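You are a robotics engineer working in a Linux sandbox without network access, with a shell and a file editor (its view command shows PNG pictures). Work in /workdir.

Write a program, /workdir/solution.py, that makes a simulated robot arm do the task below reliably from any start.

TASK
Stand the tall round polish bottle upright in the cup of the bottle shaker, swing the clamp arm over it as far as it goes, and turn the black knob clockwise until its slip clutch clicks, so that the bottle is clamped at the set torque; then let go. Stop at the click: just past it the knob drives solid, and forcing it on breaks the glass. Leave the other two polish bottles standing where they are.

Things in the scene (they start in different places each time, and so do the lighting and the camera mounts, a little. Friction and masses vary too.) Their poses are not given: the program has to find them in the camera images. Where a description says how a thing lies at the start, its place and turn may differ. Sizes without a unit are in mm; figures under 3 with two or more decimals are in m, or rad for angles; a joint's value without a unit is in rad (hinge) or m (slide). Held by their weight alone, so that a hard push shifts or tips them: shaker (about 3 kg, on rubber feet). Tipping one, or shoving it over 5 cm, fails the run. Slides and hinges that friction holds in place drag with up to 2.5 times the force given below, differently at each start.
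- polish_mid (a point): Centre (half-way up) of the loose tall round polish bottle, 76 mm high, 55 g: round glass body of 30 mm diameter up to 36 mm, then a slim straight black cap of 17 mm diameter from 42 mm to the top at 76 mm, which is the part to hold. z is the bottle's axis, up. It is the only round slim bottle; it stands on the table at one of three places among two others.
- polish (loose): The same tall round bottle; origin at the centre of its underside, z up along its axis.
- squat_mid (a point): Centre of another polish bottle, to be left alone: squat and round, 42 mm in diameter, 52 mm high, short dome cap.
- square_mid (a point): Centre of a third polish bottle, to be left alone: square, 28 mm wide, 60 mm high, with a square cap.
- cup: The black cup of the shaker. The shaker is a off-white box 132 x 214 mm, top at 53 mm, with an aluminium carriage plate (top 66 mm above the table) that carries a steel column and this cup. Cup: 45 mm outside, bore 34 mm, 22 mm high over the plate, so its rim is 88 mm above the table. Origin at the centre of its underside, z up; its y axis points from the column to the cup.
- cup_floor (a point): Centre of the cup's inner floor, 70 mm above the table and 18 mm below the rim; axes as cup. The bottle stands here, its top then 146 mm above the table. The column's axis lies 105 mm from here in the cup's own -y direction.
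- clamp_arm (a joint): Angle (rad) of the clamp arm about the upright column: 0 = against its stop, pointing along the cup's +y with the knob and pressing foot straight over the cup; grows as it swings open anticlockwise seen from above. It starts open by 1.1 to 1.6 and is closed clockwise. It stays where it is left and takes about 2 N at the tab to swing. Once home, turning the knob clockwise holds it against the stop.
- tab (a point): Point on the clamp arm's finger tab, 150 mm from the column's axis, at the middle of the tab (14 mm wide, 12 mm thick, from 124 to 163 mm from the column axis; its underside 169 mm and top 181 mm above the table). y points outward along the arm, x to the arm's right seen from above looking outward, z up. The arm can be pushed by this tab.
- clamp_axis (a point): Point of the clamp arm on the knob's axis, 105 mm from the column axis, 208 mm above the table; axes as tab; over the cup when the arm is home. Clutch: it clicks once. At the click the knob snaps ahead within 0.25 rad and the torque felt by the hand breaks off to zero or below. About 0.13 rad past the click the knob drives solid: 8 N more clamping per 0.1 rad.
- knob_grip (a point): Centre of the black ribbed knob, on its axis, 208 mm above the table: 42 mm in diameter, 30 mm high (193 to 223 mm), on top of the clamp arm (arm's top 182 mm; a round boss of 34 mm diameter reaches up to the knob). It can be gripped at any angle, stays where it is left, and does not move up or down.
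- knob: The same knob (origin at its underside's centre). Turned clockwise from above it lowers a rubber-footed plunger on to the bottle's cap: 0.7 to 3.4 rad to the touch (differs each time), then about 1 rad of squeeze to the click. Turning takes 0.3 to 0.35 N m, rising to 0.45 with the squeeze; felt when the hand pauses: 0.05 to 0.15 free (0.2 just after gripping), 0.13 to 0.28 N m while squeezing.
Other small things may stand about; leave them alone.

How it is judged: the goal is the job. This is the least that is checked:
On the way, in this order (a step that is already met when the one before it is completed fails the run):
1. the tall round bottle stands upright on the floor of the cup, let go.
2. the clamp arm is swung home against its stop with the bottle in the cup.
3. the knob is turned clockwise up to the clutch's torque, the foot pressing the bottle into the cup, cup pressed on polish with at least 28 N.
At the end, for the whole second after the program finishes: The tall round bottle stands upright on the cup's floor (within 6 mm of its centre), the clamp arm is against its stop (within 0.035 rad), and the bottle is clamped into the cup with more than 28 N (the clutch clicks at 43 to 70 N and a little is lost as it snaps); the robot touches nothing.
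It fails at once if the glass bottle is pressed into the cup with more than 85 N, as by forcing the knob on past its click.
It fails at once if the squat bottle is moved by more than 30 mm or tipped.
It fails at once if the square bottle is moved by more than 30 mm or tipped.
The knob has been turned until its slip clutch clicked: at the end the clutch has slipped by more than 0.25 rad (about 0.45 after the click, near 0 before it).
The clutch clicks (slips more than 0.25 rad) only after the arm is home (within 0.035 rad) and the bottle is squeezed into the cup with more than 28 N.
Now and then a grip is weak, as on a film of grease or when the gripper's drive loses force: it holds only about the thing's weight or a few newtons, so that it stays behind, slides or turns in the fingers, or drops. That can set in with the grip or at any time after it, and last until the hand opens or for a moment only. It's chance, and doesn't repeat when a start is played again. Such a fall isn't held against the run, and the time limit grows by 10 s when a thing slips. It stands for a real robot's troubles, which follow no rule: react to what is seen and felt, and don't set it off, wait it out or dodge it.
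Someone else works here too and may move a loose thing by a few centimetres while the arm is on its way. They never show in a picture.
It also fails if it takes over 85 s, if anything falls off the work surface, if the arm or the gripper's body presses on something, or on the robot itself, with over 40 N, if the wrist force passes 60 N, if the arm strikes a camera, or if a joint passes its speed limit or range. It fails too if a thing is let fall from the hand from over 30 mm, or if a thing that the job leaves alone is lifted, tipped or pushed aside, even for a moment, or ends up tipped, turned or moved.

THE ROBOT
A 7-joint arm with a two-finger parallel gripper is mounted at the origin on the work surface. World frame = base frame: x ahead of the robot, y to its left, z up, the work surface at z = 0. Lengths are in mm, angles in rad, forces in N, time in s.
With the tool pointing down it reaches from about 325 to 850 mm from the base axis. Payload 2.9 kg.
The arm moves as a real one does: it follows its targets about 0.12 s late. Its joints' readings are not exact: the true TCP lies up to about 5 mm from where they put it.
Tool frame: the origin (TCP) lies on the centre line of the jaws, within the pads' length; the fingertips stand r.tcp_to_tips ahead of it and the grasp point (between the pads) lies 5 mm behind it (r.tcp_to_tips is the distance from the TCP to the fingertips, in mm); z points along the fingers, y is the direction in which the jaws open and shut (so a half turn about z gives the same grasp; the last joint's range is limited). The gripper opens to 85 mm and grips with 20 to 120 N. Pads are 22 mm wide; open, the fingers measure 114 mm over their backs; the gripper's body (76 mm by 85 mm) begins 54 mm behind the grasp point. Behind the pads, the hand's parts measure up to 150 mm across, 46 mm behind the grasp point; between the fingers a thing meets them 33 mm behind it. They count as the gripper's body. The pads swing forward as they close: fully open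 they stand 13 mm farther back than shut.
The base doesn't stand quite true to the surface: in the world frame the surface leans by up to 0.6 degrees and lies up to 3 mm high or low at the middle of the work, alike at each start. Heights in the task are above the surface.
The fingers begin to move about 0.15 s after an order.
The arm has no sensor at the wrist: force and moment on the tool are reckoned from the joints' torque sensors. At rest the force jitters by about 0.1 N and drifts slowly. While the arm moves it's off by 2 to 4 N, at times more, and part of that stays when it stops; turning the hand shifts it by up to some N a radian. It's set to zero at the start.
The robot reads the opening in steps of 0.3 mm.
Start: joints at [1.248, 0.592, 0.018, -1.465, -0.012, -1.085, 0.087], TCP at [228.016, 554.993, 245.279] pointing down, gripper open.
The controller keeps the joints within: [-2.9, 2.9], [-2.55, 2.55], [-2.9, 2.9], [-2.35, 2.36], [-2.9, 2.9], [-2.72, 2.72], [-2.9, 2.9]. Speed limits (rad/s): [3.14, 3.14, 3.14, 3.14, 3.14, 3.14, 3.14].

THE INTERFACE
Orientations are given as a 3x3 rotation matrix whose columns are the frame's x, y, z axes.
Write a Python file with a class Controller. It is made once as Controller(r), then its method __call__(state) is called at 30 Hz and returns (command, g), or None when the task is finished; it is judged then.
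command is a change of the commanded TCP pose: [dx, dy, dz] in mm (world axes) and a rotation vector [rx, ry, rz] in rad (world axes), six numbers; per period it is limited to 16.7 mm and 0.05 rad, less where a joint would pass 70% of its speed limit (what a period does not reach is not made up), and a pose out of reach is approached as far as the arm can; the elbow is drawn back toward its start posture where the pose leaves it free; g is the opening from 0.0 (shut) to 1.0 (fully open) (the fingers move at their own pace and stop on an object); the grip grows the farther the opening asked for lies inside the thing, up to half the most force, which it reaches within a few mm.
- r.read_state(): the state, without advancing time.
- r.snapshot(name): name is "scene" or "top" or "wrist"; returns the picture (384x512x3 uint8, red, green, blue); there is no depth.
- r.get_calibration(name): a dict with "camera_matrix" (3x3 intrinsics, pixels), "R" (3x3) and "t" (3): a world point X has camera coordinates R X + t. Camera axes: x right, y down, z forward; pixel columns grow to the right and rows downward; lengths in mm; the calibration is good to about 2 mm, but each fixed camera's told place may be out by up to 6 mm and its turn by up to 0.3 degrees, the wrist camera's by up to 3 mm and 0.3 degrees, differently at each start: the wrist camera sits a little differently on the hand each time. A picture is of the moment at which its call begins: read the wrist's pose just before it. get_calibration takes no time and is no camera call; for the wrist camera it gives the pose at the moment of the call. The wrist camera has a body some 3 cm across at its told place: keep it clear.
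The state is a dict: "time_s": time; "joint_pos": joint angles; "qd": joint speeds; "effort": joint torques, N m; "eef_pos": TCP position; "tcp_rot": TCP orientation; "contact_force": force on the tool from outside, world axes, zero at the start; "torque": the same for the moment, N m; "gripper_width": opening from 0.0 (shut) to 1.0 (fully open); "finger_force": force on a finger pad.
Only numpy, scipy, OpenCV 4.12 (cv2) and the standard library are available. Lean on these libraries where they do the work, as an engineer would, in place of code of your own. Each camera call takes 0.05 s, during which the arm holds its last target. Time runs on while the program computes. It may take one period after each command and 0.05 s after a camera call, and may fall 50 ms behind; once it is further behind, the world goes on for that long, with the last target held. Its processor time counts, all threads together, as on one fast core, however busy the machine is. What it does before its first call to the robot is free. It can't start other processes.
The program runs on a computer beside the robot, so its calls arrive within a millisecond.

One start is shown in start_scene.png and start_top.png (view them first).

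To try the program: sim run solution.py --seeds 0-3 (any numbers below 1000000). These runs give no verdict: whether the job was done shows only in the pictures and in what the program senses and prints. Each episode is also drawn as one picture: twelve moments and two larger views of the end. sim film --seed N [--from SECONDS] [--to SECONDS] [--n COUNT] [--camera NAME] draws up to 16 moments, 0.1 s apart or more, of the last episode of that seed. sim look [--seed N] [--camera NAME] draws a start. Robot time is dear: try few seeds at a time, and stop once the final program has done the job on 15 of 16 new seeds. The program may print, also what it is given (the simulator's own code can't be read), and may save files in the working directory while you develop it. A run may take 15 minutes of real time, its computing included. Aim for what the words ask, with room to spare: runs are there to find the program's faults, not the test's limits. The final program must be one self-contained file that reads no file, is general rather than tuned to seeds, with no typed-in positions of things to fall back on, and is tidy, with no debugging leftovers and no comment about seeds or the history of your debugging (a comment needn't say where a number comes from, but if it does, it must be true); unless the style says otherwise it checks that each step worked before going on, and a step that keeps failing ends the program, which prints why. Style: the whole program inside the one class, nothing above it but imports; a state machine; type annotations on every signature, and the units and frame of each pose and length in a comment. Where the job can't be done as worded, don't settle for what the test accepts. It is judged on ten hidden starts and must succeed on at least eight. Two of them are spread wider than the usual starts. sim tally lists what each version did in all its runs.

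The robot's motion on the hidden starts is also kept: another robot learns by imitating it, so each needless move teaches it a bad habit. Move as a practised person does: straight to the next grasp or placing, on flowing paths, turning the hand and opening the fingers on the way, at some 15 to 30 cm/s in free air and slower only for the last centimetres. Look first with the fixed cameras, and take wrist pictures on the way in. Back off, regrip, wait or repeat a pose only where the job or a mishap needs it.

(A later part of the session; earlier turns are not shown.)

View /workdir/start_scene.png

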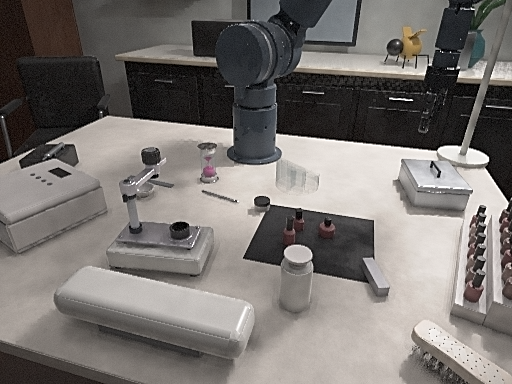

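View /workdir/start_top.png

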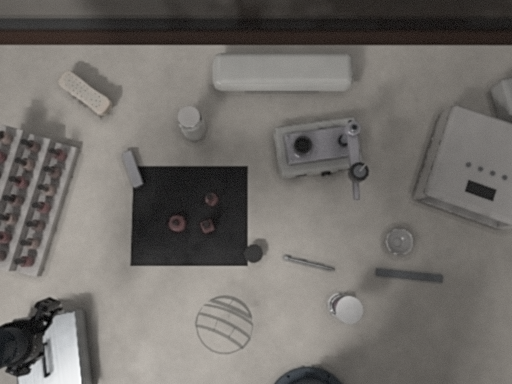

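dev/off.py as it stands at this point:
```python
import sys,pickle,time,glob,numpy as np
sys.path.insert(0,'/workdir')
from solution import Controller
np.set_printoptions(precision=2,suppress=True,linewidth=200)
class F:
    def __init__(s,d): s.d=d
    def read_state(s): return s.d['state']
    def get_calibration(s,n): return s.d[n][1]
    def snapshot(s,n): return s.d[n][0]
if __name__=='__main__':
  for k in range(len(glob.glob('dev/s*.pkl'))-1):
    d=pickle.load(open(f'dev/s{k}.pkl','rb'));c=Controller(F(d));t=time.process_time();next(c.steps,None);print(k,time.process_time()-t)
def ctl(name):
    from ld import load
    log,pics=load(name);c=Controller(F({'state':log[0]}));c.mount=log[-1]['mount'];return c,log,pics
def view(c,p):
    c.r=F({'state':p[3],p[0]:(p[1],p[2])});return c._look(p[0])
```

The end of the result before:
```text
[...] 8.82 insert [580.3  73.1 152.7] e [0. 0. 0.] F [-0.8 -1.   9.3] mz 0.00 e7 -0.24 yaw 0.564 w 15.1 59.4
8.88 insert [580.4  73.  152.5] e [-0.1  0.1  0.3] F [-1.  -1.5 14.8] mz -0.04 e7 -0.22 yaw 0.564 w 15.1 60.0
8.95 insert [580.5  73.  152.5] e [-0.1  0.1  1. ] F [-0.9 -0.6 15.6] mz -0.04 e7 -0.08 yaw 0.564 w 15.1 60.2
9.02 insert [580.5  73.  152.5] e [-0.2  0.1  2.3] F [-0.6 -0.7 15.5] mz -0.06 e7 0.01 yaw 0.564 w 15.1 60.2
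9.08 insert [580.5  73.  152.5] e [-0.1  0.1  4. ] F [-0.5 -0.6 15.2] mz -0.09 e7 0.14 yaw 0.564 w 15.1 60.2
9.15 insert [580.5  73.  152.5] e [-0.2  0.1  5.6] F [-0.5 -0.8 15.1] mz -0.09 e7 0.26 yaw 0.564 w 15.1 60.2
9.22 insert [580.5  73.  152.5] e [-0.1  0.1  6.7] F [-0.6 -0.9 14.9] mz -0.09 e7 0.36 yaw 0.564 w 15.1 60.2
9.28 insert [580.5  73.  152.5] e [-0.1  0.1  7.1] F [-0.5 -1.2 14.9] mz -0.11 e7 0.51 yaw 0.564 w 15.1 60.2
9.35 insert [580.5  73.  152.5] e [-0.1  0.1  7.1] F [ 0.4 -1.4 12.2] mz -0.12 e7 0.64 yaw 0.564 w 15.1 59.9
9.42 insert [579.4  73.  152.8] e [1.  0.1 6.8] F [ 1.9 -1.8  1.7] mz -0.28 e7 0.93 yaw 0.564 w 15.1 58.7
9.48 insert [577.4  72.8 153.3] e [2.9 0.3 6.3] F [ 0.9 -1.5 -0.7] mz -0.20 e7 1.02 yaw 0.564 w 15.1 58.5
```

```bash
cd /workdir && cat dev/ld.py; cat > dev/tq.py <<'E'
import sys;from ld import *
log,_=load(sys.argv[1]);a,b=map(float,sys.argv[2:4]);k=int(sys.argv[4]) if len(sys.argv)>4 else 1
for l in [l for l in log if a<=l['time_s']<=b][::k]:
    print(f"{l['time_s']:.2f}",l['eef_pos'].round(1),'ref',l['ref'].round(1),'trim',l['trim'].round(1),'qd',(l['qd']*1000).round().astype(int),'Fz',l['contact_force'][2].round(1))
E
python3 dev/tq.py r6 5.4 7.1; python3 dev/tq.py r7 5.4 8.3 2;  python3 dev/tq.py r2 5.4 8.3 2; python3 -c "
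import sys;sys.path.insert(0,'dev')
from ld import *
log,p=load('r6');print(log[170]['joint_pos'],log[170]['eef_pos']);print([(i,round(x[3]['time_s'],1)) for i,x in enumerate(p)])"
```

```text
import pickle,numpy as np
np.set_printoptions(precision=2,suppress=True,linewidth=220)
def load(n):
    f=open(f'/workdir/dev/{n}.pkl','rb');log=[];pics=[]
    try:
        while 1:
            x=pickle.load(f);(log if isinstance(x,dict) else pics).append(x)
    except Exception: pass
    return log,pics
5.40 [554.9 119.  185.3] ref [567.1  99.  182.2] trim [-0.6 -0.6 -5.6] qd [-282  -13   23  115  -34  -94 -260] Fz -0.0
5.43 [557.2 115.6 186.5] ref [570.7  92.4 182.7] trim [-0.4 -0.8 -5.9] qd [-261    0   84  146  -14 -101 -289] Fz -0.2
5.52 [564.8 104.5 188.3] ref [573.9  86.5 182.9] trim [-0.5 -0.7 -6.3] qd [-347   70    8  150  -51  -81 -200] Fz 0.1
5.55 [567.1  98.7 188.4] ref [576.7  81.4 182.8] trim [-0.5 -0.6 -6.7] qd [-273   66   22  119  -45  -89 -231] Fz 0.1
5.58 [568.9  95.  188.2] ref [579.   77.3 182.3] trim [-0.4 -0.9 -7.1] qd [-236   73   76  152  -28  -90 -243] Fz -0.6
5.67 [575.1  85.7 186.8] ref [580.7  74.3 181.3] trim [-0.5 -0.8 -7.5] qd [-279  116   18  128  -39  -50 -151] Fz 1.1
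5.70 [576.7  81.2 185.8] ref [581.8  72.4 179.9] trim [-0.5 -0.7 -7.8] qd [-208   97   20   91  -37  -43 -157] Fz -0.3
5.73 [578.1  78.3 184.9] ref [582.5  71.2 178.2] trim [-0.3 -0.9 -8.1] qd [-157   86   51   96  -22  -21 -151] Fz 0.4
5.77 [579.7  76.7 183.9] ref [582.9  70.7 176.3] trim [-0.3 -1.  -8.3] qd [-148   97   59   92  -14    9 -132] Fz 0.8
5.80 [581.   74.8 182.4] ref [583.   70.6 174.2] trim [-0.5 -0.9 -8.3] qd [-155  116   48   70  -19   -1 -108] Fz 1.0
5.83 [581.7  72.5 180.5] ref [583.1  70.6 172.2] trim [-0.5 -0.8 -8.2] qd [-138  128   34   35  -24    1  -81] Fz 1.1
5.87 [581.6  70.5 178.2] ref [583.1  70.7 170.1] trim [-0.4 -0.6 -8. ] qd [-95 123  24   2 -21   0 -53] Fz -0.3
5.90 [580.9  69.3 175.7] ref [583.1  70.8 168.2] trim [-0.1 -0.4 -7.8] qd [-47 115  21 -14  -8  -9 -28] Fz -0.1
5.93 [580.2  69.  173.4] ref [583.1  70.8 166.4] trim [ 0.3 -0.2 -7.6] qd [-15 105  28  -3   0  56 -13] Fz 0.4
5.97 [580.9  69.5 171.4] ref [583.1  70.8 164.6] trim [ 0.6 -0.1 -7.3] qd [  2  91  28   6  -2 152  -1] Fz -0.4
6.00 [582.5  70.4 169.6] ref [583.1  70.8 163. ] trim [ 0.5 -0.2 -7.2] qd [  8  81  32   6  -8 181   1] Fz -0.8
6.03 [584.   71.2 168. ] ref [583.1  70.8 161.6] trim [ 0.2 -0.3 -7.1] qd [  5  76  28   0 -14 153   0] Fz 0.4
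6.07 [585.1  71.8 166.5] ref [583.1  70.8 160.3] trim [-0.3 -0.5 -7. ] qd [ -3  74  23   0 -11 121   0] Fz 0.7
6.10 [585.9  72.1 165. ] ref [583.1  70.8 159.2] trim [-0.7 -0.7 -7. ] qd [ -5  67  14  -3  -8 107   2] Fz 1.7
6.13 [586.6  72.3 163.8] ref [583.1  70.8 158.3] trim [-1.2 -0.9 -7.1] qd [ -1  54   8  -7  -6 111  -1] Fz 1.6
6.17 [587.3  72.4 162.7] ref [583.1  70.8 157.6] trim [-1.8 -1.1 -7.2] qd [  2  32   3 -43  -4 117  -2] Fz 1.1
6.20 [587.1  72.4 161.6] ref [583.1  70.8 156.9] trim [-2.4 -1.3 -7.3] qd [  2  21   1 -87   1 108   1] Fz 1.4
6.23 [586.3  72.3 160.3] ref [583.1  70.8 156.4] trim [-2.7 -1.5 -7.4] qd [  -2   19    1 -103   -2  100   -1] Fz 1.0
6.27 [585.3  72.  158.9] ref [583.1  70.8 156. ] trim [-2.8 -1.6 -7.3] qd [  -2   11   -2 -110    0   93    1] Fz 1.2
6.30 [584.1  71.6 157.8] ref [583.1  70.8 155.7] trim [-2.7 -1.7 -7.2] qd [ -10    0    3 -104    3   81    0] Fz 0.3
6.33 [583.2  71.1 156.9] ref [583.1  70.8 155.4] trim [-2.6 -1.6 -7.1] qd [-16   0  -4 -80  -1  68  -1] Fz -0.2
6.37 [582.6  70.5 156.3] ref [583.1  70.8 155.2] trim [-2.4 -1.5 -7. ] qd [-21  -1  -4 -58  -1  51   1] Fz -0.5
6.40 [582.3  70.  155.8] ref [583.1  70.8 155.1] trim [-2.3 -1.2 -7. ] qd [-19   2   0 -34  -3  35  -1] Fz -0.7
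6.43 [582.2  69.7 155.6] ref [583.1  70.8 155. ] trim [-2.2 -1.  -7. ] qd [-14   4   2 -12   0  21   0] Fz 0.2
6.47 [582.3  69.6 155.4] ref [583.1  70.8 155. ] trim [-2.1 -0.8 -7. ] qd [-13   4  17  -1   0  12   1] Fz -0.1
6.50 [582.5  69.8 155.3] ref [583.1  70.8 155. ] trim [-2.  -0.7 -7. ] qd [-7  9 23  5  0 13  0] Fz -0.3
6.53 [582.6  70.2 155. ] ref [583.1  70.8 154.9] trim [-2.  -0.7 -7. ] qd [  3  10  25  -3 -29   7  -1] Fz -0.6
6.57 [582.6  70.4 154.8] ref [583.1  70.8 154.9] trim [-1.9 -0.7 -6.9] qd [  3   9  21  -3 -23   2   0] Fz -0.5
6.60 [582.6  70.7 154.5] ref [583.1  70.8 154.8] trim [-1.8 -0.7 -6.8] qd [  0   7  17   2 -12   2   0] Fz -0.3
6.63 [582.7  70.8 154.4] ref [583.1  70.8 154.6] trim [-1.7 -0.7 -6.7] qd [-3  4 10 -1 -6  1  2] Fz -0.6
6.67 [582.7  70.9 154.3] ref [583.1  70.8 154.4] trim [-1.7 -0.7 -6.6] qd [ 0  2  8 -1 -6  0 47] Fz -0.6
6.70 [582.7  70.9 154.3] ref [583.1  70.8 154.1] trim [-1.6 -0.7 -6.5] qd [ 1  1  8  0 -9  0  6] Fz -0.5
6.73 [582.7  71.1 154.2] ref [583.1  70.8 153.7] trim [-1.6 -0.8 -6.4] qd [ 2 -1 14 -1 -8  2 17] Fz -0.2
6.77 [582.7  71.2 154.2] ref [583.1  70.8 153.3] trim [-1.5 -0.9 -6.4] qd [-10   2  14  -1  -6   1  12] Fz -0.7
6.80 [582.8  71.1 154.2] ref [583.1  70.8 152.8] trim [-1.5 -0.9 -6.4] qd [-17   3  10   3  -8  -1  11] Fz -0.5
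6.83 [582.9  70.8 154.1] ref [583.1  70.8 152.3] trim [-1.5 -0.8 -6.4] qd [-20   6   5  -1  -7   0   6] Fz -1.0
6.87 [582.9  70.5 153.9] ref [583.1  70.8 151.8] trim [-1.4 -0.7 -6.4] qd [-13  10   6  -3  -8   8   6] Fz -0.2
6.90 [583.2  70.4 153.6] ref [583.1  70.8 151.2] trim [-1.5 -0.6 -6.4] qd [-12  15   9   2  -9  51   8] Fz -0.0
6.93 [583.8  70.4 153.3] ref [583.1  70.8 150.7] trim [-1.7 -0.6 -6.5] qd [-8 19 11  6 -8 54 10] Fz 0.3
6.97 [584.2  70.5 152.9] ref [583.1  70.8 150.2] trim [-2.  -0.6 -6.5] qd [ -3  19  10  -1 -14  16  10] Fz 2.8
7.00 [584.2  70.5 152.6] ref [584.2  70.5 152.6] trim [-2.1 -0.5 -6.6] qd [  0   2   4 -19 -10  20  10] Fz 10.1
7.03 [584.   70.4 152.4] ref [584.2  70.5 152.6] trim [-2.2 -0.4 -6.8] qd [  3   2   1 -20 -10  22   5] Fz 14.1
7.07 [583.9  70.3 152.2] ref [584.2  70.5 152.8] trim [-2.3 -0.3 -7.1] qd [  0   4   3  -6 -13   4   5] Fz 16.6
7.10 [584.   70.3 152.2] ref [584.2  70.5 153. ] trim [-2.4 -0.3 -7.4] qd [-2  1  9  1 -9 -1  5] Fz 16.2
5.42 [497.1 151.8 153.3] ref [525.8 126.  158.8] trim [-1.5 -0.7 -3.4] qd [-464   30   36  294  -80 -259 -310] Fz -1.7
5.49 [508.4 139.6 158.3] ref [537.1 113.9 161. ] trim [-1.4 -0.6 -3.5] qd [-495   -1   76  348  -84 -249 -331] Fz -1.2
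5.56 [521.  128.1 163.1] ref [548.4 101.9 163.2] trim [-1.3 -0.6 -3.7] qd [-496   83  101  366  -85 -247 -330] Fz 0.1
5.62 [532.4 116.1 165.3] ref [559.7  89.8 165.4] trim [-1.2 -0.5 -3.9] qd [-492  123  107  376  -84 -257 -321] Fz -0.5
5.69 [543.6 104.1 167.1] ref [571.   77.8 167.6] trim [-1.2 -0.5 -4. ] qd [-480  141  112  397  -93 -261 -310] Fz -0.3
5.76 [554.7  92.  168.7] ref [582.3  65.7 169.8] trim [-1.1 -0.5 -4.2] qd [-471  150  120  414  -94 -271 -295] Fz -0.1
5.83 [565.9  80.  170.4] ref [593.6  53.7 172.1] trim [-1.  -0.4 -4.3] qd [-460  154  123  438 -101 -281 -281] Fz 0.1
5.89 [577.2  68.1 172.4] ref [604.9  41.6 174.3] trim [-0.9 -0.4 -4.4] qd [-452  164  131  457 -105 -292 -270] Fz 0.1
5.96 [588.6  56.1 174.3] ref [616.2  29.6 176.5] trim [-0.8 -0.4 -4.6] qd [-442  172  138  480 -111 -303 -256] Fz -0.2
6.08 [606.   36.3 176.8] ref [627.6  17.6 178.6] trim [-0.4 -0.4 -4.8] qd [-258  119   77  264  -64 -194 -159] Fz -0.1
6.14 [612.4  30.8 178. ] ref [639.2   5.8 180.7] trim [ 0.1 -0.7 -4.8] qd [-287  133  162  413  -85 -276 -190] Fz -1.2
6.26 [631.6  12.  181.9] ref [651.1  -5.7 182.7] trim [ 0.3 -0.8 -5. ] qd [-344  190   86  449 -117 -217 -121] Fz 1.1
6.33 [638.3   3.5 182.3] ref [663.  -16.5 184.3] trim [ 0.9 -1.  -5.1] qd [-226  150  144  377  -79 -255 -142] Fz -0.3
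6.44 [655.7 -10.3 185.1] ref [673.6 -25.9 185.2] trim [ 1.1 -1.2 -5.2] qd [-313  217  107  485 -130 -229  -91] Fz 1.0
6.51 [662.5 -18.8 185.1] ref [681.3 -32.6 184.7] trim [ 1.8 -1.5 -5.2] qd [-197  168  140  393  -94 -239  -98] Fz -0.5
6.62 [675.3 -28.9 185.4] ref [685.6 -36.1 182.3] trim [ 2.1 -1.5 -5.3] qd [-170  149   80  268  -79 -163  -73] Fz -0.1
6.69 [680.6 -32.8 184.9] ref [687.1 -37.3 178.7] trim [ 2.8 -1.8 -5.4] qd [-119  139  111  296  -82 -128  -51] Fz -0.8
6.76 [686.4 -35.8 183.8] ref [687.2 -37.3 174.6] trim [ 2.3 -1.7 -5.6] qd [-109  153   82  212  -72  -29  -26] Fz 0.8
6.83 [689.2 -38.3 180. ] ref [687.2 -37.1 170.7] trim [ 1.6 -1.4 -5.7] qd [-48 120  34  33 -30  -2  -6] Fz 1.9
6.89 [687.6 -38.5 175.2] ref [687.1 -37.  167.1] trim [ 1.7 -1.1 -5.5] qd [ 5 80 17 -2 -2  6 -1] Fz -0.0
6.96 [688.5 -37.6 172.8] ref [687.1 -37.  164.1] trim [ 1.5 -1.1 -5.8] qd [  6  28  11   0 -15 144   1] Fz 0.5
7.03 [691.7 -37.6 171.2] ref [687.1 -37.  161.7] trim [ 0.3 -1.  -6.7] qd [ -5  27   2 -63 -22 165   1] Fz 0.8
7.09 [691.4 -37.7 167.6] ref [687.1 -37.  160.1] trim [-0.8 -0.8 -7.4] qd [   1   33    5 -123   -3  131    1] Fz 1.2
7.16 [689.4 -37.2 163.3] ref [687.1 -37.  158.9] trim [-1.2 -0.8 -7.5] qd [   2   21    3 -130   -1  128   -1] Fz 0.7
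7.22 [687.7 -37.1 160. ] ref [687.1 -37.  158.2] trim [-1.3 -0.8 -7.2] qd [ -4  13  -3 -91  -1  91   1] Fz 1.6
7.29 [686.9 -37.2 158.2] ref [687.1 -37.  157.7] trim [-1.1 -0.7 -6.9] qd [  0   4  -1 -39  -2  45  12] Fz 1.2
7.36 [687.1 -37.  157.7] ref [687.1 -37.  157.5] trim [-1.1 -0.7 -6.8] qd [  0  -1  24  -6 -35  22  15] Fz 1.1
7.42 [687.6 -36.3 157.7] ref [687.1 -37.  157.2] trim [-1.4 -1.  -6.8] qd [  0   0  26  -3 -11   9  12] Fz 1.7
7.49 [687.8 -36.  157.3] ref [687.1 -37.  156.6] trim [-1.6 -1.4 -6.7] qd [-21  -1  13 -16 -11  17   7] Fz 1.6
7.56 [687.4 -36.9 156.8] ref [687.1 -37.  155.8] trim [-1.6 -1.3 -6.5] qd [-26   0   8 -29 -12  21   4] Fz 1.2
7.62 [687.  -37.8 156.2] ref [687.1 -37.  154.8] trim [-1.5 -0.9 -6.4] qd [-17   1   9 -24 -13  22  10] Fz 1.2
7.69 [686.9 -38.1 155.7] ref [687.1 -37.  153.8] trim [-1.5 -0.6 -6.3] qd [ -7  -1  13 -18 -12  25  12] Fz 1.9
7.76 [687.2 -37.7 155.3] ref [687.1 -37.  152.7] trim [-1.5 -0.5 -6.4] qd [  2   1  17 -14 -13  29  16] Fz 0.9
7.83 [687.5 -37.2 154.8] ref [687.1 -37.  151.6] trim [-1.6 -0.5 -6.7] qd [  1  15  14 -11 -14  33  12] Fz 1.3
7.89 [687.4 -37.  153.3] ref [687.1 -37.  150.6] trim [-1.7 -0.5 -6.8] qd [ -3  30  10 -30 -10  39  10] Fz 1.8
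7.96 [686.9 -36.7 151.3] ref [687.1 -37.  149.5] trim [-1.6 -0.6 -6.5] qd [  1  23   9 -33  -8  38   8] Fz 1.2
8.03 [686.6 -36.4 149.8] ref [687.1 -37.  148.4] trim [-1.4 -0.8 -6.2] qd [ -2  18  15 -18 -11  29   6] Fz 0.9
8.09 [686.7 -36.5 148.8] ref [687.1 -37.  147.4] trim [-1.3 -1.  -5.9] qd [-18  14  11  -3 -14  20   6] Fz -0.0
8.16 [687.  -37.3 148.3] ref [687.1 -37.  146.3] trim [-1.3 -0.8 -5.8] qd [-20   9   9  -2 -14  18   5] Fz -0.4
8.22 [687.2 -37.8 147.7] ref [687.1 -37.  145.2] trim [-1.4 -0.5 -5.9] qd [ -9  11  11  -9 -10  25   8] Fz -0.3
8.29 [687.3 -37.7 146.9] ref [687.1 -37.  144.2] trim [-1.4 -0.3 -6. ] qd [  1  13  10 -17  -9  32  10] Fz -0.3
5.41 [602.  200.3 169.4] ref [600.4 162.8 168.8] trim [-0.9 -0.3 -5.8] qd [-328 -165  -46 -275   37  111 -388] Fz 0.2
5.47 [601.5 183.7 170.9] ref [599.8 146.2 170.4] trim [-1.  -0.4 -6. ] qd [-338 -154  -45 -253   34   97 -392] Fz -0.9
5.54 [601.  167.2 172.3] ref [599.2 129.7 171.9] trim [-1.  -0.4 -6.1] qd [-347 -146  -41 -230   31   87 -398] Fz 0.2
5.61 [600.5 150.6 173.8] ref [598.7 113.1 173.5] trim [-1.  -0.4 -6.3] qd [-355 -133  -34 -208   26   76 -398] Fz -0.9
5.67 [599.9 134.  175.3] ref [598.1  96.5 175.1] trim [-1.  -0.4 -6.4] qd [-366 -125  -32 -184   22   62 -405] Fz -0.4
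5.74 [599.4 117.4 176.7] ref [597.6  79.9 176.6] trim [-1.  -0.4 -6.6] qd [-372 -114  -28 -164   18   49 -408] Fz -0.8
5.86 [598.9  90.4 179.3] ref [596.9  63.3 178.2] trim [-1.1 -0.5 -7. ] qd [-228  -66  -37  -85   33   62 -289] Fz -0.8
5.92 [598.8  82.7 179.5] ref [596.   46.8 179.6] trim [-1.2 -1.1 -7.2] qd [-253  -51   25 -102   44   51 -354] Fz -0.2
6.04 [596.8  55.9 180.2] ref [594.7  30.2 180.9] trim [-1.3 -1.2 -7.3] qd [-331  -61  -71  -81  -13   21 -249] Fz -1.4
6.11 [596.5  44.5 181.2] ref [593.1  13.8 182.1] trim [-1.4 -1.6 -7.4] qd [-214  -53   12  -71   55   57 -323] Fz -0.4
6.17 [595.6  34.9 181.3] ref [591.4  -1.2 182.8] trim [-1.4 -1.9 -7.4] qd [-345  -54  -12  -90   14   20 -381] Fz -1.4
6.29 [592.8   7.2 183. ] ref [590.1 -13.1 182.5] trim [-1.5 -1.9 -7.5] qd [-229  -46  -32  -58    5   31 -265] Fz -0.6
6.41 [591.5  -7.4 182.8] ref [589.3 -20.4 180.7] trim [-1.6 -2.3 -7.5] qd [-237   -8  -39  -58    4   36 -168] Fz -0.8
6.47 [590.2 -15.5 182.1] ref [589.1 -23.6 177.4] trim [-1.8 -2.7 -7.6] qd [-130   -1    9  -47    9   51 -168] Fz -1.9
6.54 [589.9 -20.  181. ] ref [589.1 -24.2 173.3] trim [-1.9 -2.7 -7.6] qd [-127   -2   -8  -52   -6  101 -122] Fz 0.4
6.61 [590.  -25.1 179.9] ref [589.3 -24.1 169.2] trim [-2.1 -2.1 -7.9] qd [-85   2  -7 -60  -1 122 -60] Fz -0.9
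6.67 [590.8 -26.6 178.5] ref [589.3 -24.1 165.4] trim [-2.4 -1.5 -8.9] qd [  4  26   7 -48   2 139 -14] Fz 0.2
6.74 [591.2 -25.5 174.7] ref [589.4 -24.1 162. ] trim [-2.8 -1.3 -9.8] qd [  8 106  10 -66  23 151   2] Fz 1.3
6.81 [590.1 -25.7 168.3] ref [589.4 -24.1 159.1] trim [ -3.   -1.  -10.2] qd [-11 133  -9 -79  -3 150   1] Fz 1.8
6.88 [588.5 -26.2 161.7] ref [589.4 -24.1 157. ] trim [-2.7 -0.4 -9.7] qd [  6 124   5 -70   2 125   1] Fz 1.0
6.94 [587.4 -25.8 156.4] ref [589.4 -24.1 155.6] trim [-2.   0.  -8.5] qd [  2  90   1 -37   1  80   0] Fz -0.3
7.01 [587.1 -26.2 153.6] ref [589.4 -24.1 154.7] trim [-1.3  0.7 -7.3] qd [-7 44 -5  4 -2 26 -2] Fz 1.2
7.08 [587.1 -26.2 152.7] ref [589.4 -24.1 154.3] trim [-0.7  1.3 -6.5] qd [ 9  6  3 -4  2 -2 26] Fz -0.1
7.14 [587.1 -26.  152.7] ref [589.4 -24.1 154. ] trim [-0.   1.8 -6. ] qd [-1 -3 -3  6 -2  2 32] Fz 0.6
7.21 [587.2 -26.1 152.8] ref [589.4 -24.1 154. ] trim [ 0.6  2.4 -5.6] qd [-6  2 23 -2  1  1 31] Fz 1.4
7.28 [587.4 -24.5 152.4] ref [589.4 -24.1 154. ] trim [ 1.1  2.4 -5.1] qd [11  2 43 -3  1  0 30] Fz 0.7
7.34 [588.5 -22.9 152.5] ref [589.4 -24.1 154. ] trim [ 1.4  1.8 -4.6] qd [-7  2 29 58 -2  5 17] Fz -1.6
7.41 [591.2 -22.3 153.6] ref [589.4 -24.1 154. ] trim [ 0.5  1.3 -4.7] qd [  3  -4  17  57 -37   0   3] Fz -0.1
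7.47 [593.2 -22.2 154.6] ref [589.4 -24.1 154. ] trim [-0.8  0.8 -5. ] qd [  4   0   9  18 -28   1   1] Fz -1.2
7.54 [592.9 -22.3 154.4] ref [589.4 -24.1 154. ] trim [-1.7  0.3 -5. ] qd [-2  4 -2 -6 -1 -1  1] Fz -1.6
7.61 [593.  -22.4 154.4] ref [589.4 -24.1 154. ] trim [-2.7 -0.1 -5.1] qd [ 2 -4  0  1 -5  0 -1] Fz -1.0
7.67 [593.1 -22.4 154.5] ref [589.4 -24.1 154. ] trim [-3.8 -0.6 -5.3] qd [ 1  2  2  3 -5  2 -1] Fz -1.6
7.74 [592.3 -22.5 154.1] ref [589.4 -24.1 154. ] trim [-4.6 -1.  -5.3] qd [  0  -3  -4 -64  -1  -3 -42] Fz -0.3
7.81 [588.9 -22.7 152.5] ref [589.4 -24.1 154. ] trim [-4.1 -1.4 -4.7] qd [  1   6   2 -84   1   0 -23] Fz -1.3
7.88 [586.  -22.7 151.1] ref [589.4 -24.1 154. ] trim [-2.8 -1.7 -3.7] qd [  0 -13   1 -49   2  -3 -11] Fz -1.4
7.94 [586.1 -22.8 152. ] ref [589.4 -24.1 154. ] trim [-1.9 -2.1 -3.2] qd [  0 -38   0  22  -5  12  -4] Fz -0.0
8.01 [586.6 -23.3 153.6] ref [589.4 -24.1 154. ] trim [-1.3 -2.3 -3.4] qd [ -2 -27   1  -5 -30 -65  -1] Fz -0.3
8.07 [585.5 -23.3 154.3] ref [589.4 -24.1 154. ] trim [ 0.  -2.4 -3.4] qd [-17 -13  29   2  -4 -43  -1] Fz 0.2
8.14 [585.4 -23.3 154.4] ref [589.4 -24.1 153.9] trim [ 1.2 -2.7 -3.4] qd [-31   5  21  21 -12 -25  -1] Fz -0.4
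8.21 [587.1 -24.  155.1] ref [589.4 -24.1 153.7] trim [ 1.7 -2.6 -3.4] qd [-39   0  19  82 -20 -26   0] Fz -1.9
8.28 [590.  -25.  156.9] ref [589.4 -24.1 153.1] trim [ 1.1 -2.2 -3.4] qd [-28  -7  12  78 -17 -13   0] Fz -0.5
[ 0.22  0.69 -0.04 -1.57  0.03 -0.87 -0.39] [582.66  70.8  154.41]
[(0, 0.0), (1, 0.1), (2, 0.1), (3, 0.7), (4, 1.0), (5, 1.4), (6, 1.9), (7, 2.1), (8, 2.4), (9, 2.8), (10, 3.4), (11, 4.8), (12, 5.1), (13, 5.3), (14, 5.4), (15, 5.6), (16, 7.8), (17, 9.7), (18, 11.4), (19, 13.2), (20, 14.9), (21, 17.9), (22, 20.6), (23, 22.9), (24, 25.3)]
```

```bash
cd /workdir && cat > dev/kin.py <<'E'
from ld import *
from scipy.optimize import least_squares
from scipy.spatial.transform import Rotation as Ro
AX=np.array([[0,0,1],[0,1,0],[0,0,1],[0,-1,0],[0,0,1],[0,-1,0],[0,0,1.]])
def fk(q,L):
    R=np.eye(3);p=np.zeros(3);P=[];A=[]
    offs=[[0,0,0],[0,0,L[0]],[0,0,0],[L[4],0,L[1]],[L[5],0,0],[L[6],0,L[2]],[L[7],0,0]]
    for a,o,x in zip(AX,offs,q):
        p=p+R@o;P.append(p);A.append(R@a);R=R@Ro.from_rotvec(a*x).as_matrix()
    p=p+R@[0,0,L[3]];A=np.array(A)
    return p,R,np.vstack([np.cross(A,p-np.array(P)).T,A.T])
if __name__=='__main__':
    log=load('r7')[0][::15]+load('r5')[0][::15]
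    f=least_squares(lambda L:np.concatenate([fk(l['joint_pos'],L)[0]-l['eef_pos'] for l in log]),[300,400,400,250,0,0,0,0])
    print(f.x,abs(f.fun).max());print(fk(log[3]['joint_pos'],f.x)[1].T@log[3]['tcp_rot'])
E
python3 dev/kin.py; python3 - <<'E'
import sys;sys.path.insert(0,'/workdir/dev')
from ld import *
import cv2
ims=[]
for n,i in (('r6',15),('r6',16),('r4',-20),('r7',14)):
    log,p=load(n)
    if n=='r4': i=[k for k,x in enumerate(p) if x[3]['time_s']>9][0]
    ims.append(cv2.resize(p[i][1][:,:,::-1],None,fx=1.7,fy=1.7));print(p[i][3]['eef_pos'])
cv2.imwrite('/workdir/dev/m.png',np.vstack([np.hstack(ims[:2]),np.hstack(ims[2:])]))
E
```

View /workdir/dev/m.png

```text
[-787.33  451.03  373.32 -844.19  -11.54  134.16 -111.96  -35.02] 68.4496648629226
[[-1.  0.  0.]
 [-0. -1.  0.]
 [ 0. -0.  1.]]
[568.93  94.98 188.25]
[582.2   70.17 159.69]
[613.24  96.96 157.62]
[617.15  27.03 179.08]
```

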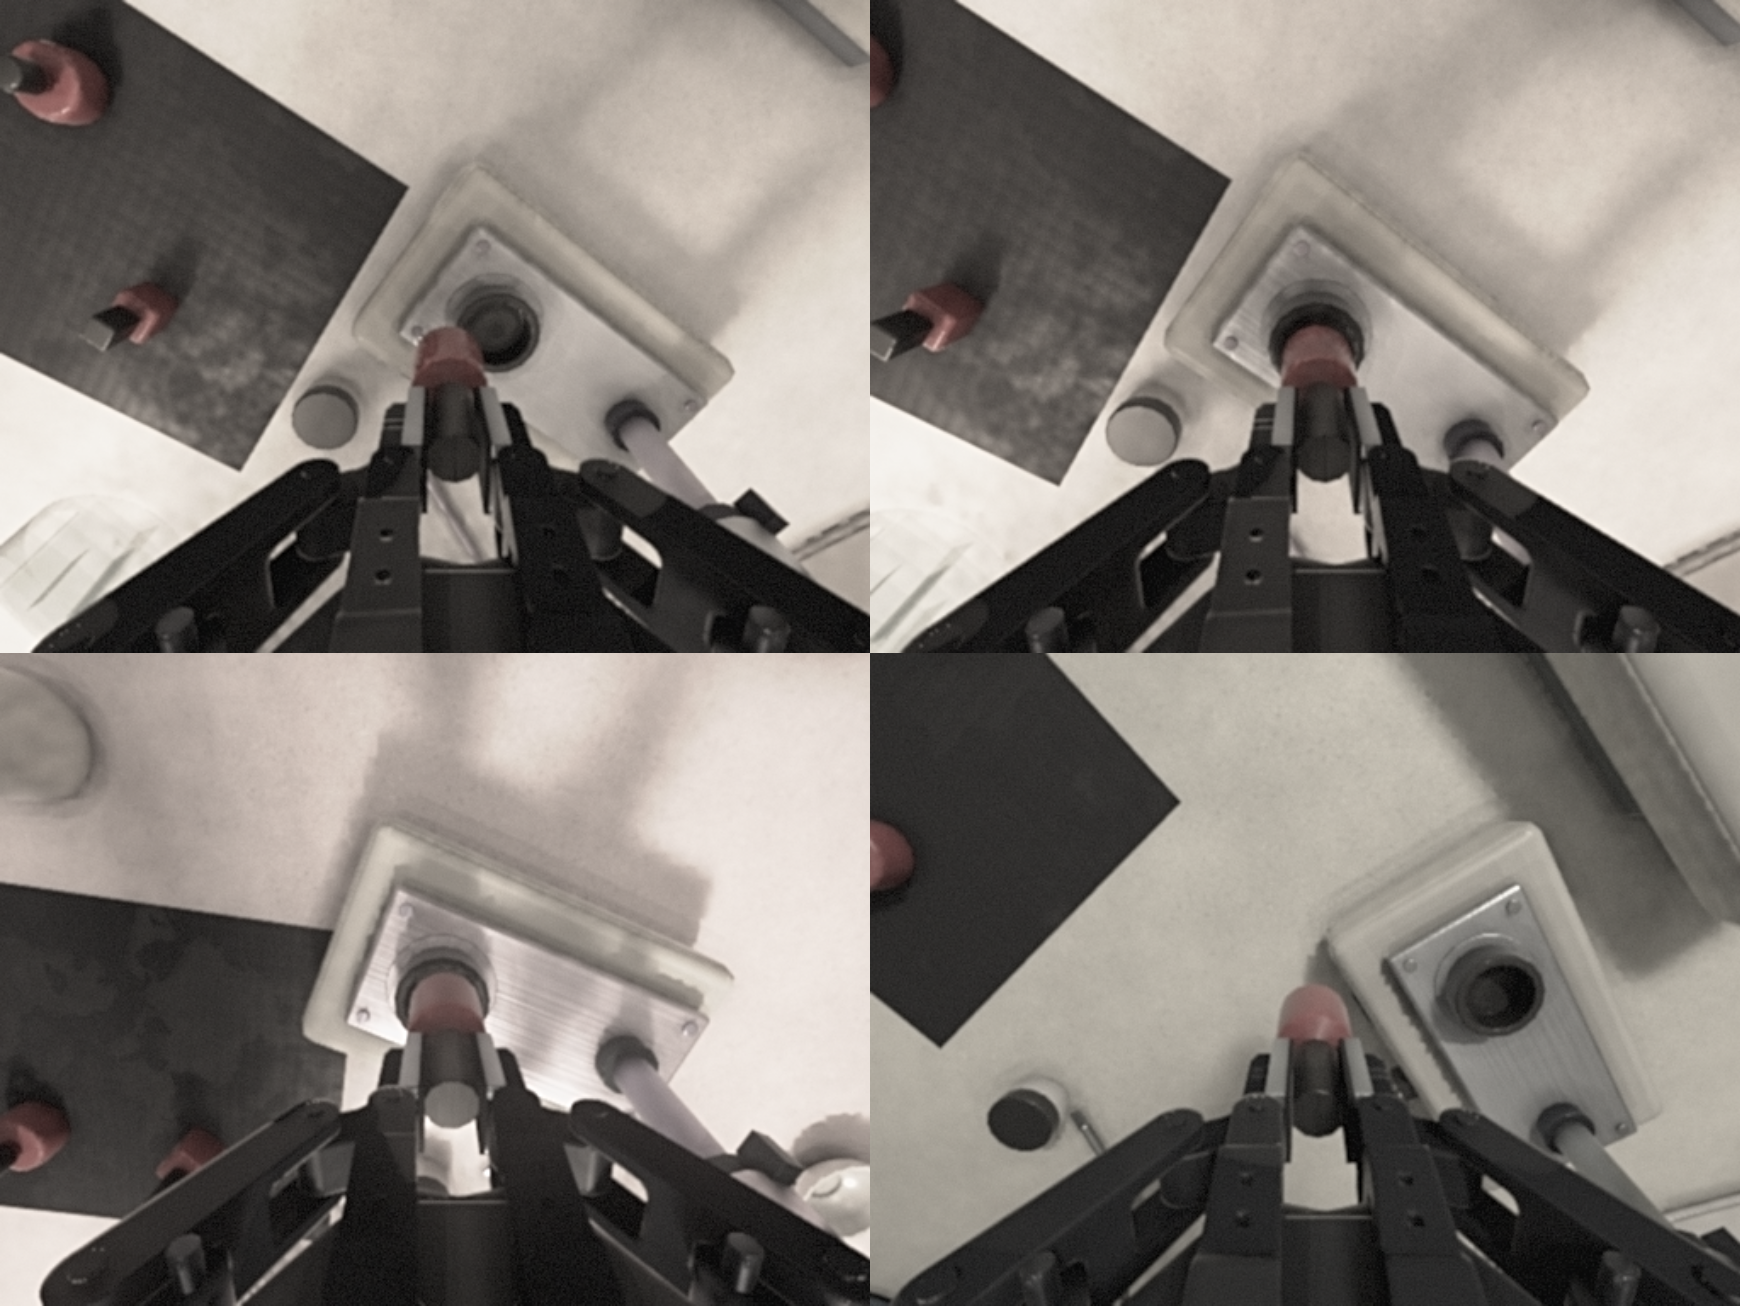

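```bash
cd /workdir && cat > dev/tm.py <<'E'
from ld import *
np.set_printoptions(precision=2,suppress=True)
for n,cup,hx in (('r6',[582.6,70.5],-.6),('r4',[612.1,97.8],.4)):
    log,_=load(n);L=[l for l in log if l['tag']=='insert']
    F=np.array([l['contact_force'] for l in L]);M=np.array([l['torque'] for l in L]);i=10
    while i<len(L)-12:
        if F[i,2]>7:
            f0,m0=F[i-9:i-3].mean(0),M[i-9:i-3].mean(0)
            for a,b in((0,2),(2,6),(6,10)):
                f=F[i+a:i+b].mean(0)-f0;m=M[i+a:i+b].mean(0)-m0
                # contact point at z=-0.064 below tcp
                z=-.064;x=(z*f[0]-m[1])/f[2];y=(m[0]+z*f[1])/f[2]
                if a==0: print(n,round(L[i]['time_s'],1),'off',(L[i]['eef_pos'][:2]+hx*L[i]['tcp_rot'][:2,0]-cup).round(1),end=' ')
                print('| f',f.round(1),'m',m[:2],'pt',(np.array([x,y])*1000).round(),end=' ')
            print()
            while i<len(L) and F[i,2]>4: i+=1
            i+=10
        i+=1
E
python3 dev/tm.py
```

```text
r6 7.0 off [ 1.1 -0.4] | f [-2.8  0.5 12.6] m [-0.06  0.47] pt [-24.  -7.] | f [-3.7  0.2 16.8] m [-0.08  0.6 ] pt [-22.  -6.] | f [-4.4  0.5 18.4] m [-0.05  0.8 ] pt [-28.  -5.] 
r6 8.8 off [-2.8  2.3] | f [-1.2 -0.4  8.9] m [0.05 0.32] pt [-27.   8.] | f [-1.2 -0.4 14.3] m [0.12 0.35] pt [-19.  10.] | f [-0.8 -0.1 14.2] m [0.19 0.3 ] pt [-17.  14.] 
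r6 10.5 off [ 3.6 -0.6] | f [-1.2  0.7  4.8] m [0.02 0.29] pt [-43.  -6.] | f [-1.5  0.1  5.5] m [-0.17  0.34] pt [-44. -32.] | f [-1.8  1.   7. ] m [0.   0.32] pt [-29.  -9.] 
r6 10.9 off [ 4.1 -0.8] | f [0.1 1.4 2.3] m [ 0.44 -0.12] pt [ 51. 153.] | f [0.3 0.9 0.5] m [ 0.34 -0.17] pt [290. 540.] | f [ 2.3 -0.9 -7.5] m [ 0.21 -0.45] pt [-41. -35.] 
r6 12.3 off [-2.6  2.9] | f [-0.6  0.2 12.3] m [-0.35  0.23] pt [-16. -30.] | f [-1.9  1.3 20. ] m [0.05 0.65] pt [-26.  -2.] | f [-1.3  1.2 20.1] m [0.09 0.58] pt [-25.   0.] 
r6 14.0 off [-1.9 -3.7] | f [-0.3  2.1 10.9] m [0.38 0.04] pt [-2. 22.] | f [-2.   3.  15.1] m [0.55 0.58] pt [-30.  23.] | f [-2.5  3.3 15.2] m [0.62 0.71] pt [-36.  27.] 
r6 19.2 off [-4.7  1.3] | f [1.9 1.7 9.8] m [ 0.22 -0.14] pt [ 2. 11.] | f [ 1.   2.  16.1] m [0.26 0.15] pt [-13.   8.] | f [ 0.7  1.8 16.8] m [0.19 0.23] pt [-16.   5.] 
r6 22.1 off [ 2.6 -3.5] | f [-3.9  3.4 15.8] m [0.62 0.94] pt [-44.  25.] | f [-7.7  4.6 30.4] m [0.74 1.67] pt [-39.  15.] | f [-7.7  4.4 30.7] m [0.68 1.7 ] pt [-39.  13.] 
r6 23.9 off [-1.1  3.4] | f [-1.3 -0.9 13.7] m [0.32 0.33] pt [-18.  27.] | f [-2.6  0.9 21.8] m [0.62 0.73] pt [-26.  26.] | f [-2.9  1.1 21.9] m [0.64 0.81] pt [-28.  26.] 
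r4 8.6 off [ 0.6 -0.5] | f [-6.1  0.3 34.2] m [0.33 1.11] pt [-21.   9.] | f [-8.2  0.1 45.8] m [0.3  1.53] pt [-22.   6.] | f [-8.3 -0.1 44.8] m [0.28 1.53] pt [-22.   6.] 
r4 11.2 off [-2.   1.6] | f [-3.3  0.5 21.2] m [0.31 0.56] pt [-17.  13.] | f [-2.3 -0.5 13.3] m [-0.07  0.4 ] pt [-19.  -3.] | f [ 0.1 -1.6  0.2] m [-0.47  0.01] pt [  -56. -1746.] 
r4 13.0 off [ 2.5 -1.1] | f [ 1.1  2.2 12.8] m [ 0.44 -0.42] pt [27. 23.] | f [ 0.4  2.4 14.4] m [ 0.49 -0.26] pt [17. 24.] | f [ 0.2  2.7 15.9] m [ 0.48 -0.17] pt [10. 20.] 
r4 15.2 off [-1.5  1.8] | f [-1.3  0.9 10.8] m [0.26 0.24] pt [-14.  19.] | f [-2.7  1.9 14.8] m [0.57 0.55] pt [-25.  30.] | f [-3.   2.1 15.2] m [0.59 0.64] pt [-29.  31.] 
r4 19.2 off [2.6 1.4] | f [ 1.5 -2.3  9.3] m [-0.59 -0.45] pt [ 38. -48.] | f [ 1.4 -2.5  8.8] m [-0.59 -0.42] pt [ 38. -49.] | f [ 1.2 -2.4  9.3] m [-0.56 -0.38] pt [ 32. -44.]
```

```bash
cd /workdir && cat > dev/h.py <<'E'
from off import *
import io,contextlib
for n in '4567123':
    c,log,pics=ctl('r'+n);T={round(l['time_s'],2):l for l in log}
    t0=[l for l in log if l['tag']=='carry'][0];t1=[l for l in log if l['tag']=='insert'][-1]['time_s']
    zg=t0['eef_pos'][2];print(n,'zg',zg.round(1),'yaw',t0['goal'][3].round(2))
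    for p in pics:
        t=p[3]['time_s']
        if p[0]!='wrist' or t<t0['time_s']-1.2 or t>min(t1,12): continue
        v=view(c,p);red=c._redness(v)
        if t<t0['time_s']-.2:
            with contextlib.redirect_stdout(io.StringIO()): f=c._fit_standing(v,red,t0['eef_pos']*[1,1,0])
            if f is not None: print('  stand',round(t,1),(t0['tcp_rot'].T@(f-t0['eef_pos'])).round(2))
            continue
        place=v['tcp']+v['rot']@[0,0,zg]
        pts,al=c._body_outline(v['eye']-place);seen=c._unhidden(v,pts+place)
        f,sh=c._fit_outline(v,red,lambda xy:pts[seen]+[*xy,place[2]],al[seen],place[:2],(5,2),1.0)
        m=np.r_[0:24,36:52];m=m[seen[m]]
        f2,sh2=c._fit_outline(v,red,lambda xy:pts[m]+[*xy,place[2]],al[m],place[:2],(5,2),1.0)
        print('  held',round(t,1),(v['rot'].T@np.r_[f-place[:2],0])[:2],round(sh,2),(v['rot'].T@np.r_[f2-place[:2],0])[:2],round(sh2,2),c._red_span(v),v['tcp'][2].round())
E
python3 dev/h.py
```

```text
4 zg 61.6 yaw 0.15
  stand 2.9 [ 0.46 -0.67 61.6 ]
  stand 3.3 [ 0.42 -0.4  61.6 ]
  held 3.9 [ 1.44 -0.07] 0.97 [ 1.44 -0.07] 0.97 [-14.    16.25] 62.0
  held 5.3 [ 1.52 -0.39] 0.97 [ 1.52 -0.39] 0.97 [-15.    16.75] 173.0
  held 5.6 [ 1.53 -0.47] 0.85 [ 1.53 -0.47] 0.85 [-14.5   16.75] 177.0
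  held 5.8 [ 1.51 -0.22] 1.0 [ 1.51 -0.22] 1.0 [-14.25  16.75] 180.0
  held 6.0 [ 1.5 -0.3] 0.92 [ 1.5 -0.3] 0.92 [-14.5  16. ] 182.0
  held 10.0 [ 1.6  -0.11] 0.38 [ 1.6  -0.11] 0.38 [-14.25  16.75] 158.0
  held 11.9 [ 1.66 -0.34] 0.58 [ 1.66 -0.34] 0.58 [-14.25  17.  ] 153.0
5 zg 64.2 yaw 0.83
  stand 2.5 [ 0.51  0.35 64.21]
  stand 2.9 [ 0.41  0.43 64.21]
  held 3.5 [0.57 0.45] 0.82 [0.57 0.45] 0.82 [-15.5  16. ] 64.0
  held 4.8 [0.8  0.35] 0.79 [0.8  0.35] 0.79 [-15.25  16.75] 174.0
  held 5.0 [0.77 0.37] 0.79 [0.77 0.37] 0.79 [-15.    16.75] 179.0
  held 5.2 [0.36 0.42] 0.92 [0.36 0.42] 0.92 [-14.25  16.5 ] 184.0
  held 5.4 [0.58 0.75] 0.67 [0.58 0.75] 0.67 [-13.5   15.25] 186.0
6 zg 63.8 yaw 0.56
  stand 2.4 [-0.52 -0.24 63.76]
  stand 2.8 [-0.59  0.01 63.76]
  held 3.4 [-0.37 -0.06] 0.92 [-0.37 -0.06] 0.92 [-15.5  15.5] 64.0
  held 4.8 [-0.24 -0.04] 0.9 [-0.24 -0.04] 0.9 [-14.5   15.75] 171.0
  held 5.1 [-0.14 -0.26] 0.85 [-0.14 -0.26] 0.85 [-15.25  15.75] 173.0
  held 5.3 [-0.49 -0.03] 0.85 [-0.49 -0.03] 0.85 [-14.    15.75] 180.0
  held 5.4 [-0.55 -0.03] 0.67 [-0.55 -0.03] 0.67 [-14.5   15.25] 187.0
  held 5.6 [-0.33  0.54] 0.79 [-0.33  0.54] 0.79 [-14.25  15.5 ] 188.0
  held 7.8 [ 0.6  -0.13] 0.64 [ 0.6  -0.13] 0.64 [-14.75  16.5 ] 160.0
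  held 9.7 [ 0.56 -0.39] 0.56 [ 0.56 -0.39] 0.56 [-15.    16.75] 161.0
  held 11.4 [ 0.66 -0.18] 0.51 [ 0.66 -0.18] 0.51 [-14.75  16.5 ] 162.0
7 zg 64.8 yaw 0.84
  stand 3.6 [-2.91 -1.52 64.8 ]
  held 4.5 [-3.18 -0.17] 0.8 [-3.18 -0.17] 0.8 [-18.    12.75] 65.0
  held 6.0 [-8.3   0.72] 0.35 [-8.3   0.72] 0.35 [-17.   12.5] 174.0
  held 6.2 [-3.41 -0.  ] 0.93 [-3.41 -0.  ] 0.93 [-16.75  12.75] 179.0
  held 6.4 [-3.61 -0.26] 0.7 [-3.61 -0.26] 0.7 [-16.75  12.25] 183.0
  held 6.5 [-3.21  0.11] 0.53 [-3.21  0.11] 0.53 [-17.    12.25] 185.0
1 zg 63.5 yaw 0.43
  stand 2.5 [-0.52 -0.05 63.49]
  stand 2.9 [-0.57  0.   63.49]
  held 3.5 [-0.2   0.08] 0.95 [-0.2   0.08] 0.95 [-14.5  15.5] 63.0
  held 5.3 [-0.23  0.05] 0.95 [-0.23  0.05] 0.95 [-13.25  14.5 ] 172.0
  held 5.5 [-0.12  0.16] 0.9 [-0.12  0.16] 0.9 [-13.    14.75] 177.0
  held 5.7 [-0.07  0.09] 0.97 [-0.07  0.09] 0.97 [-13.    14.75] 185.0
  held 5.9 [-0.16  0.04] 0.88 [-0.16  0.04] 0.88 [-12.5  15. ] 187.0
  held 6.1 [-0.25  0.06] 0.75 [-0.25  0.06] 0.75 [-13.   14.5] 186.0
2 zg 62.3 yaw 0.08
  stand 2.8 [ 1.31 -0.68 62.3 ]
  stand 3.1 [ 1.22 -0.56 62.3 ]
  stand 3.4 [ 0.84 -0.64 62.3 ]
  held 4.0 [0.93 0.33] 0.67 [0.93 0.33] 0.67 [-14.75  15.25] 62.0
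  held 5.7 [ 0.83 -0.05] 0.97 [ 0.83 -0.05] 0.97 [-15.    15.25] 177.0
  held 6.0 [ 0.86 -0.05] 0.95 [ 0.86 -0.05] 0.95 [-15.  15.] 179.0
  held 6.2 [0.81 0.06] 1.0 [0.81 0.06] 1.0 [-15.  15.] 181.0
  held 6.3 [0.95 0.04] 0.59 [0.95 0.04] 0.59 [-15.    14.75] 183.0
3 zg 63.6 yaw 0.5
  stand 1.8 [-0.14 -0.59 63.62]
  stand 2.2 [-0.22 -0.45 63.62]
  held 2.8 [-0.18 -0.23] 0.69 [-0.18 -0.23] 0.69 [-14.25  15.5 ] 64.0
  held 5.1 [-0.04  0.05] 0.87 [-0.04  0.05] 0.87 [-14.    15.75] 182.0
  held 5.3 [-0.02  0.12] 0.74 [-0.02  0.12] 0.74 [-14.   15.5] 185.0
  held 5.5 [0.08 0.1 ] 0.69 [0.08 0.1 ] 0.69 [-13.75  15.75] 186.0
  held 5.7 [0.28 0.42] 0.44 [0.28 0.42] 0.44 [-14.   15.5] 185.0
```

```bash
cd /workdir && cat > dev/h2.py <<'E'
from off import *
import io,contextlib
for n in '4567123':
    c,log,pics=ctl('r'+n)
    I=[l for l in log if l['tag']=='insert'];t0=[l for l in log if l['tag']=='carry'][0];t1=I[0]['time_s']
    c.held=np.r_[0,0,t0['eef_pos'][2]];cup=np.r_[I[3]['goal'][:2],88];A=np.zeros((3,3));b=np.zeros(3);o=[]
    for p in pics:
        t=p[3]['time_s']
        if p[0]!='wrist' or t<t0['time_s'] or t>t1: continue
        v=view(c,p)
        with contextlib.redirect_stdout(io.StringIO()): f=c._fit_circle(v,cup,22.5,-1,4.0,9,True)
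        if f is None: continue
        r=f[0]-v['eye'];d=np.linalg.norm(r);r/=d;W=np.eye(3)-np.outer(r,r);A+=W;b+=W@f[0];o.append((f,r,v['eye']))
    if len(o)<2: continue
    x=np.linalg.solve(A,b);print(n,'tri',x,'sd z',round(np.linalg.inv(A)[2,2]**.5,1),'radius',[round(22.5*np.linalg.norm(x-e)/np.linalg.norm(f[0]-e),2) for f,r,e in o],'end z-held',(I[-1]['eef_pos'][2]-c.held[2]+18).round(1))
    print('   at 88.5',[(e+r*(88.5-e[2])/r[2])[:2].round(1).tolist() for f,r,e in o])
E
python3 dev/h2.py
```

```text
4 tri [612.15  98.07  87.14] sd z 3.7 radius [np.float64(22.2), np.float64(22.45), np.float64(22.46)] end z-held 89.2
   at 88.5 [[612.3, 99.0], [612.5, 98.8], [612.9, 98.6]]
5 tri [608.41  96.98  88.26] sd z 3.7 radius [np.float64(22.2), np.float64(22.33), np.float64(22.31)] end z-held 88.8
   at 88.5 [[608.1, 96.9], [608.4, 97.2], [608.7, 97.3]]
6 tri [582.58  70.88  87.5 ] sd z 2.7 radius [np.float64(22.17), np.float64(22.3), np.float64(22.31), np.float64(22.49)] end z-held 117.3
   at 88.5 [[582.2, 71.7], [582.5, 71.5], [582.8, 71.4], [583.0, 71.5]]
7 tri [685.12 -37.97  90.31] sd z 4.2 radius [np.float64(22.04), np.float64(22.01), np.float64(22.17)] end z-held 89.1
   at 88.5 [[685.5, -39.3], [685.3, -39.1], [685.1, -38.6]]
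1 tri [632.61 -19.53  88.02] sd z 2.7 radius [np.float64(22.1), np.float64(22.12), np.float64(22.45), np.float64(22.39)] end z-held 87.5
   at 88.5 [[632.3, -19.2], [632.5, -19.4], [632.8, -19.1], [633.0, -19.2]]
2 tri [590.51 -23.44  88.13] sd z 4.1 radius [np.float64(22.2), np.float64(22.26), np.float64(22.39)] end z-held 85.9
   at 88.5 [[590.2, -23.3], [590.6, -23.2], [591.1, -23.3]]
```

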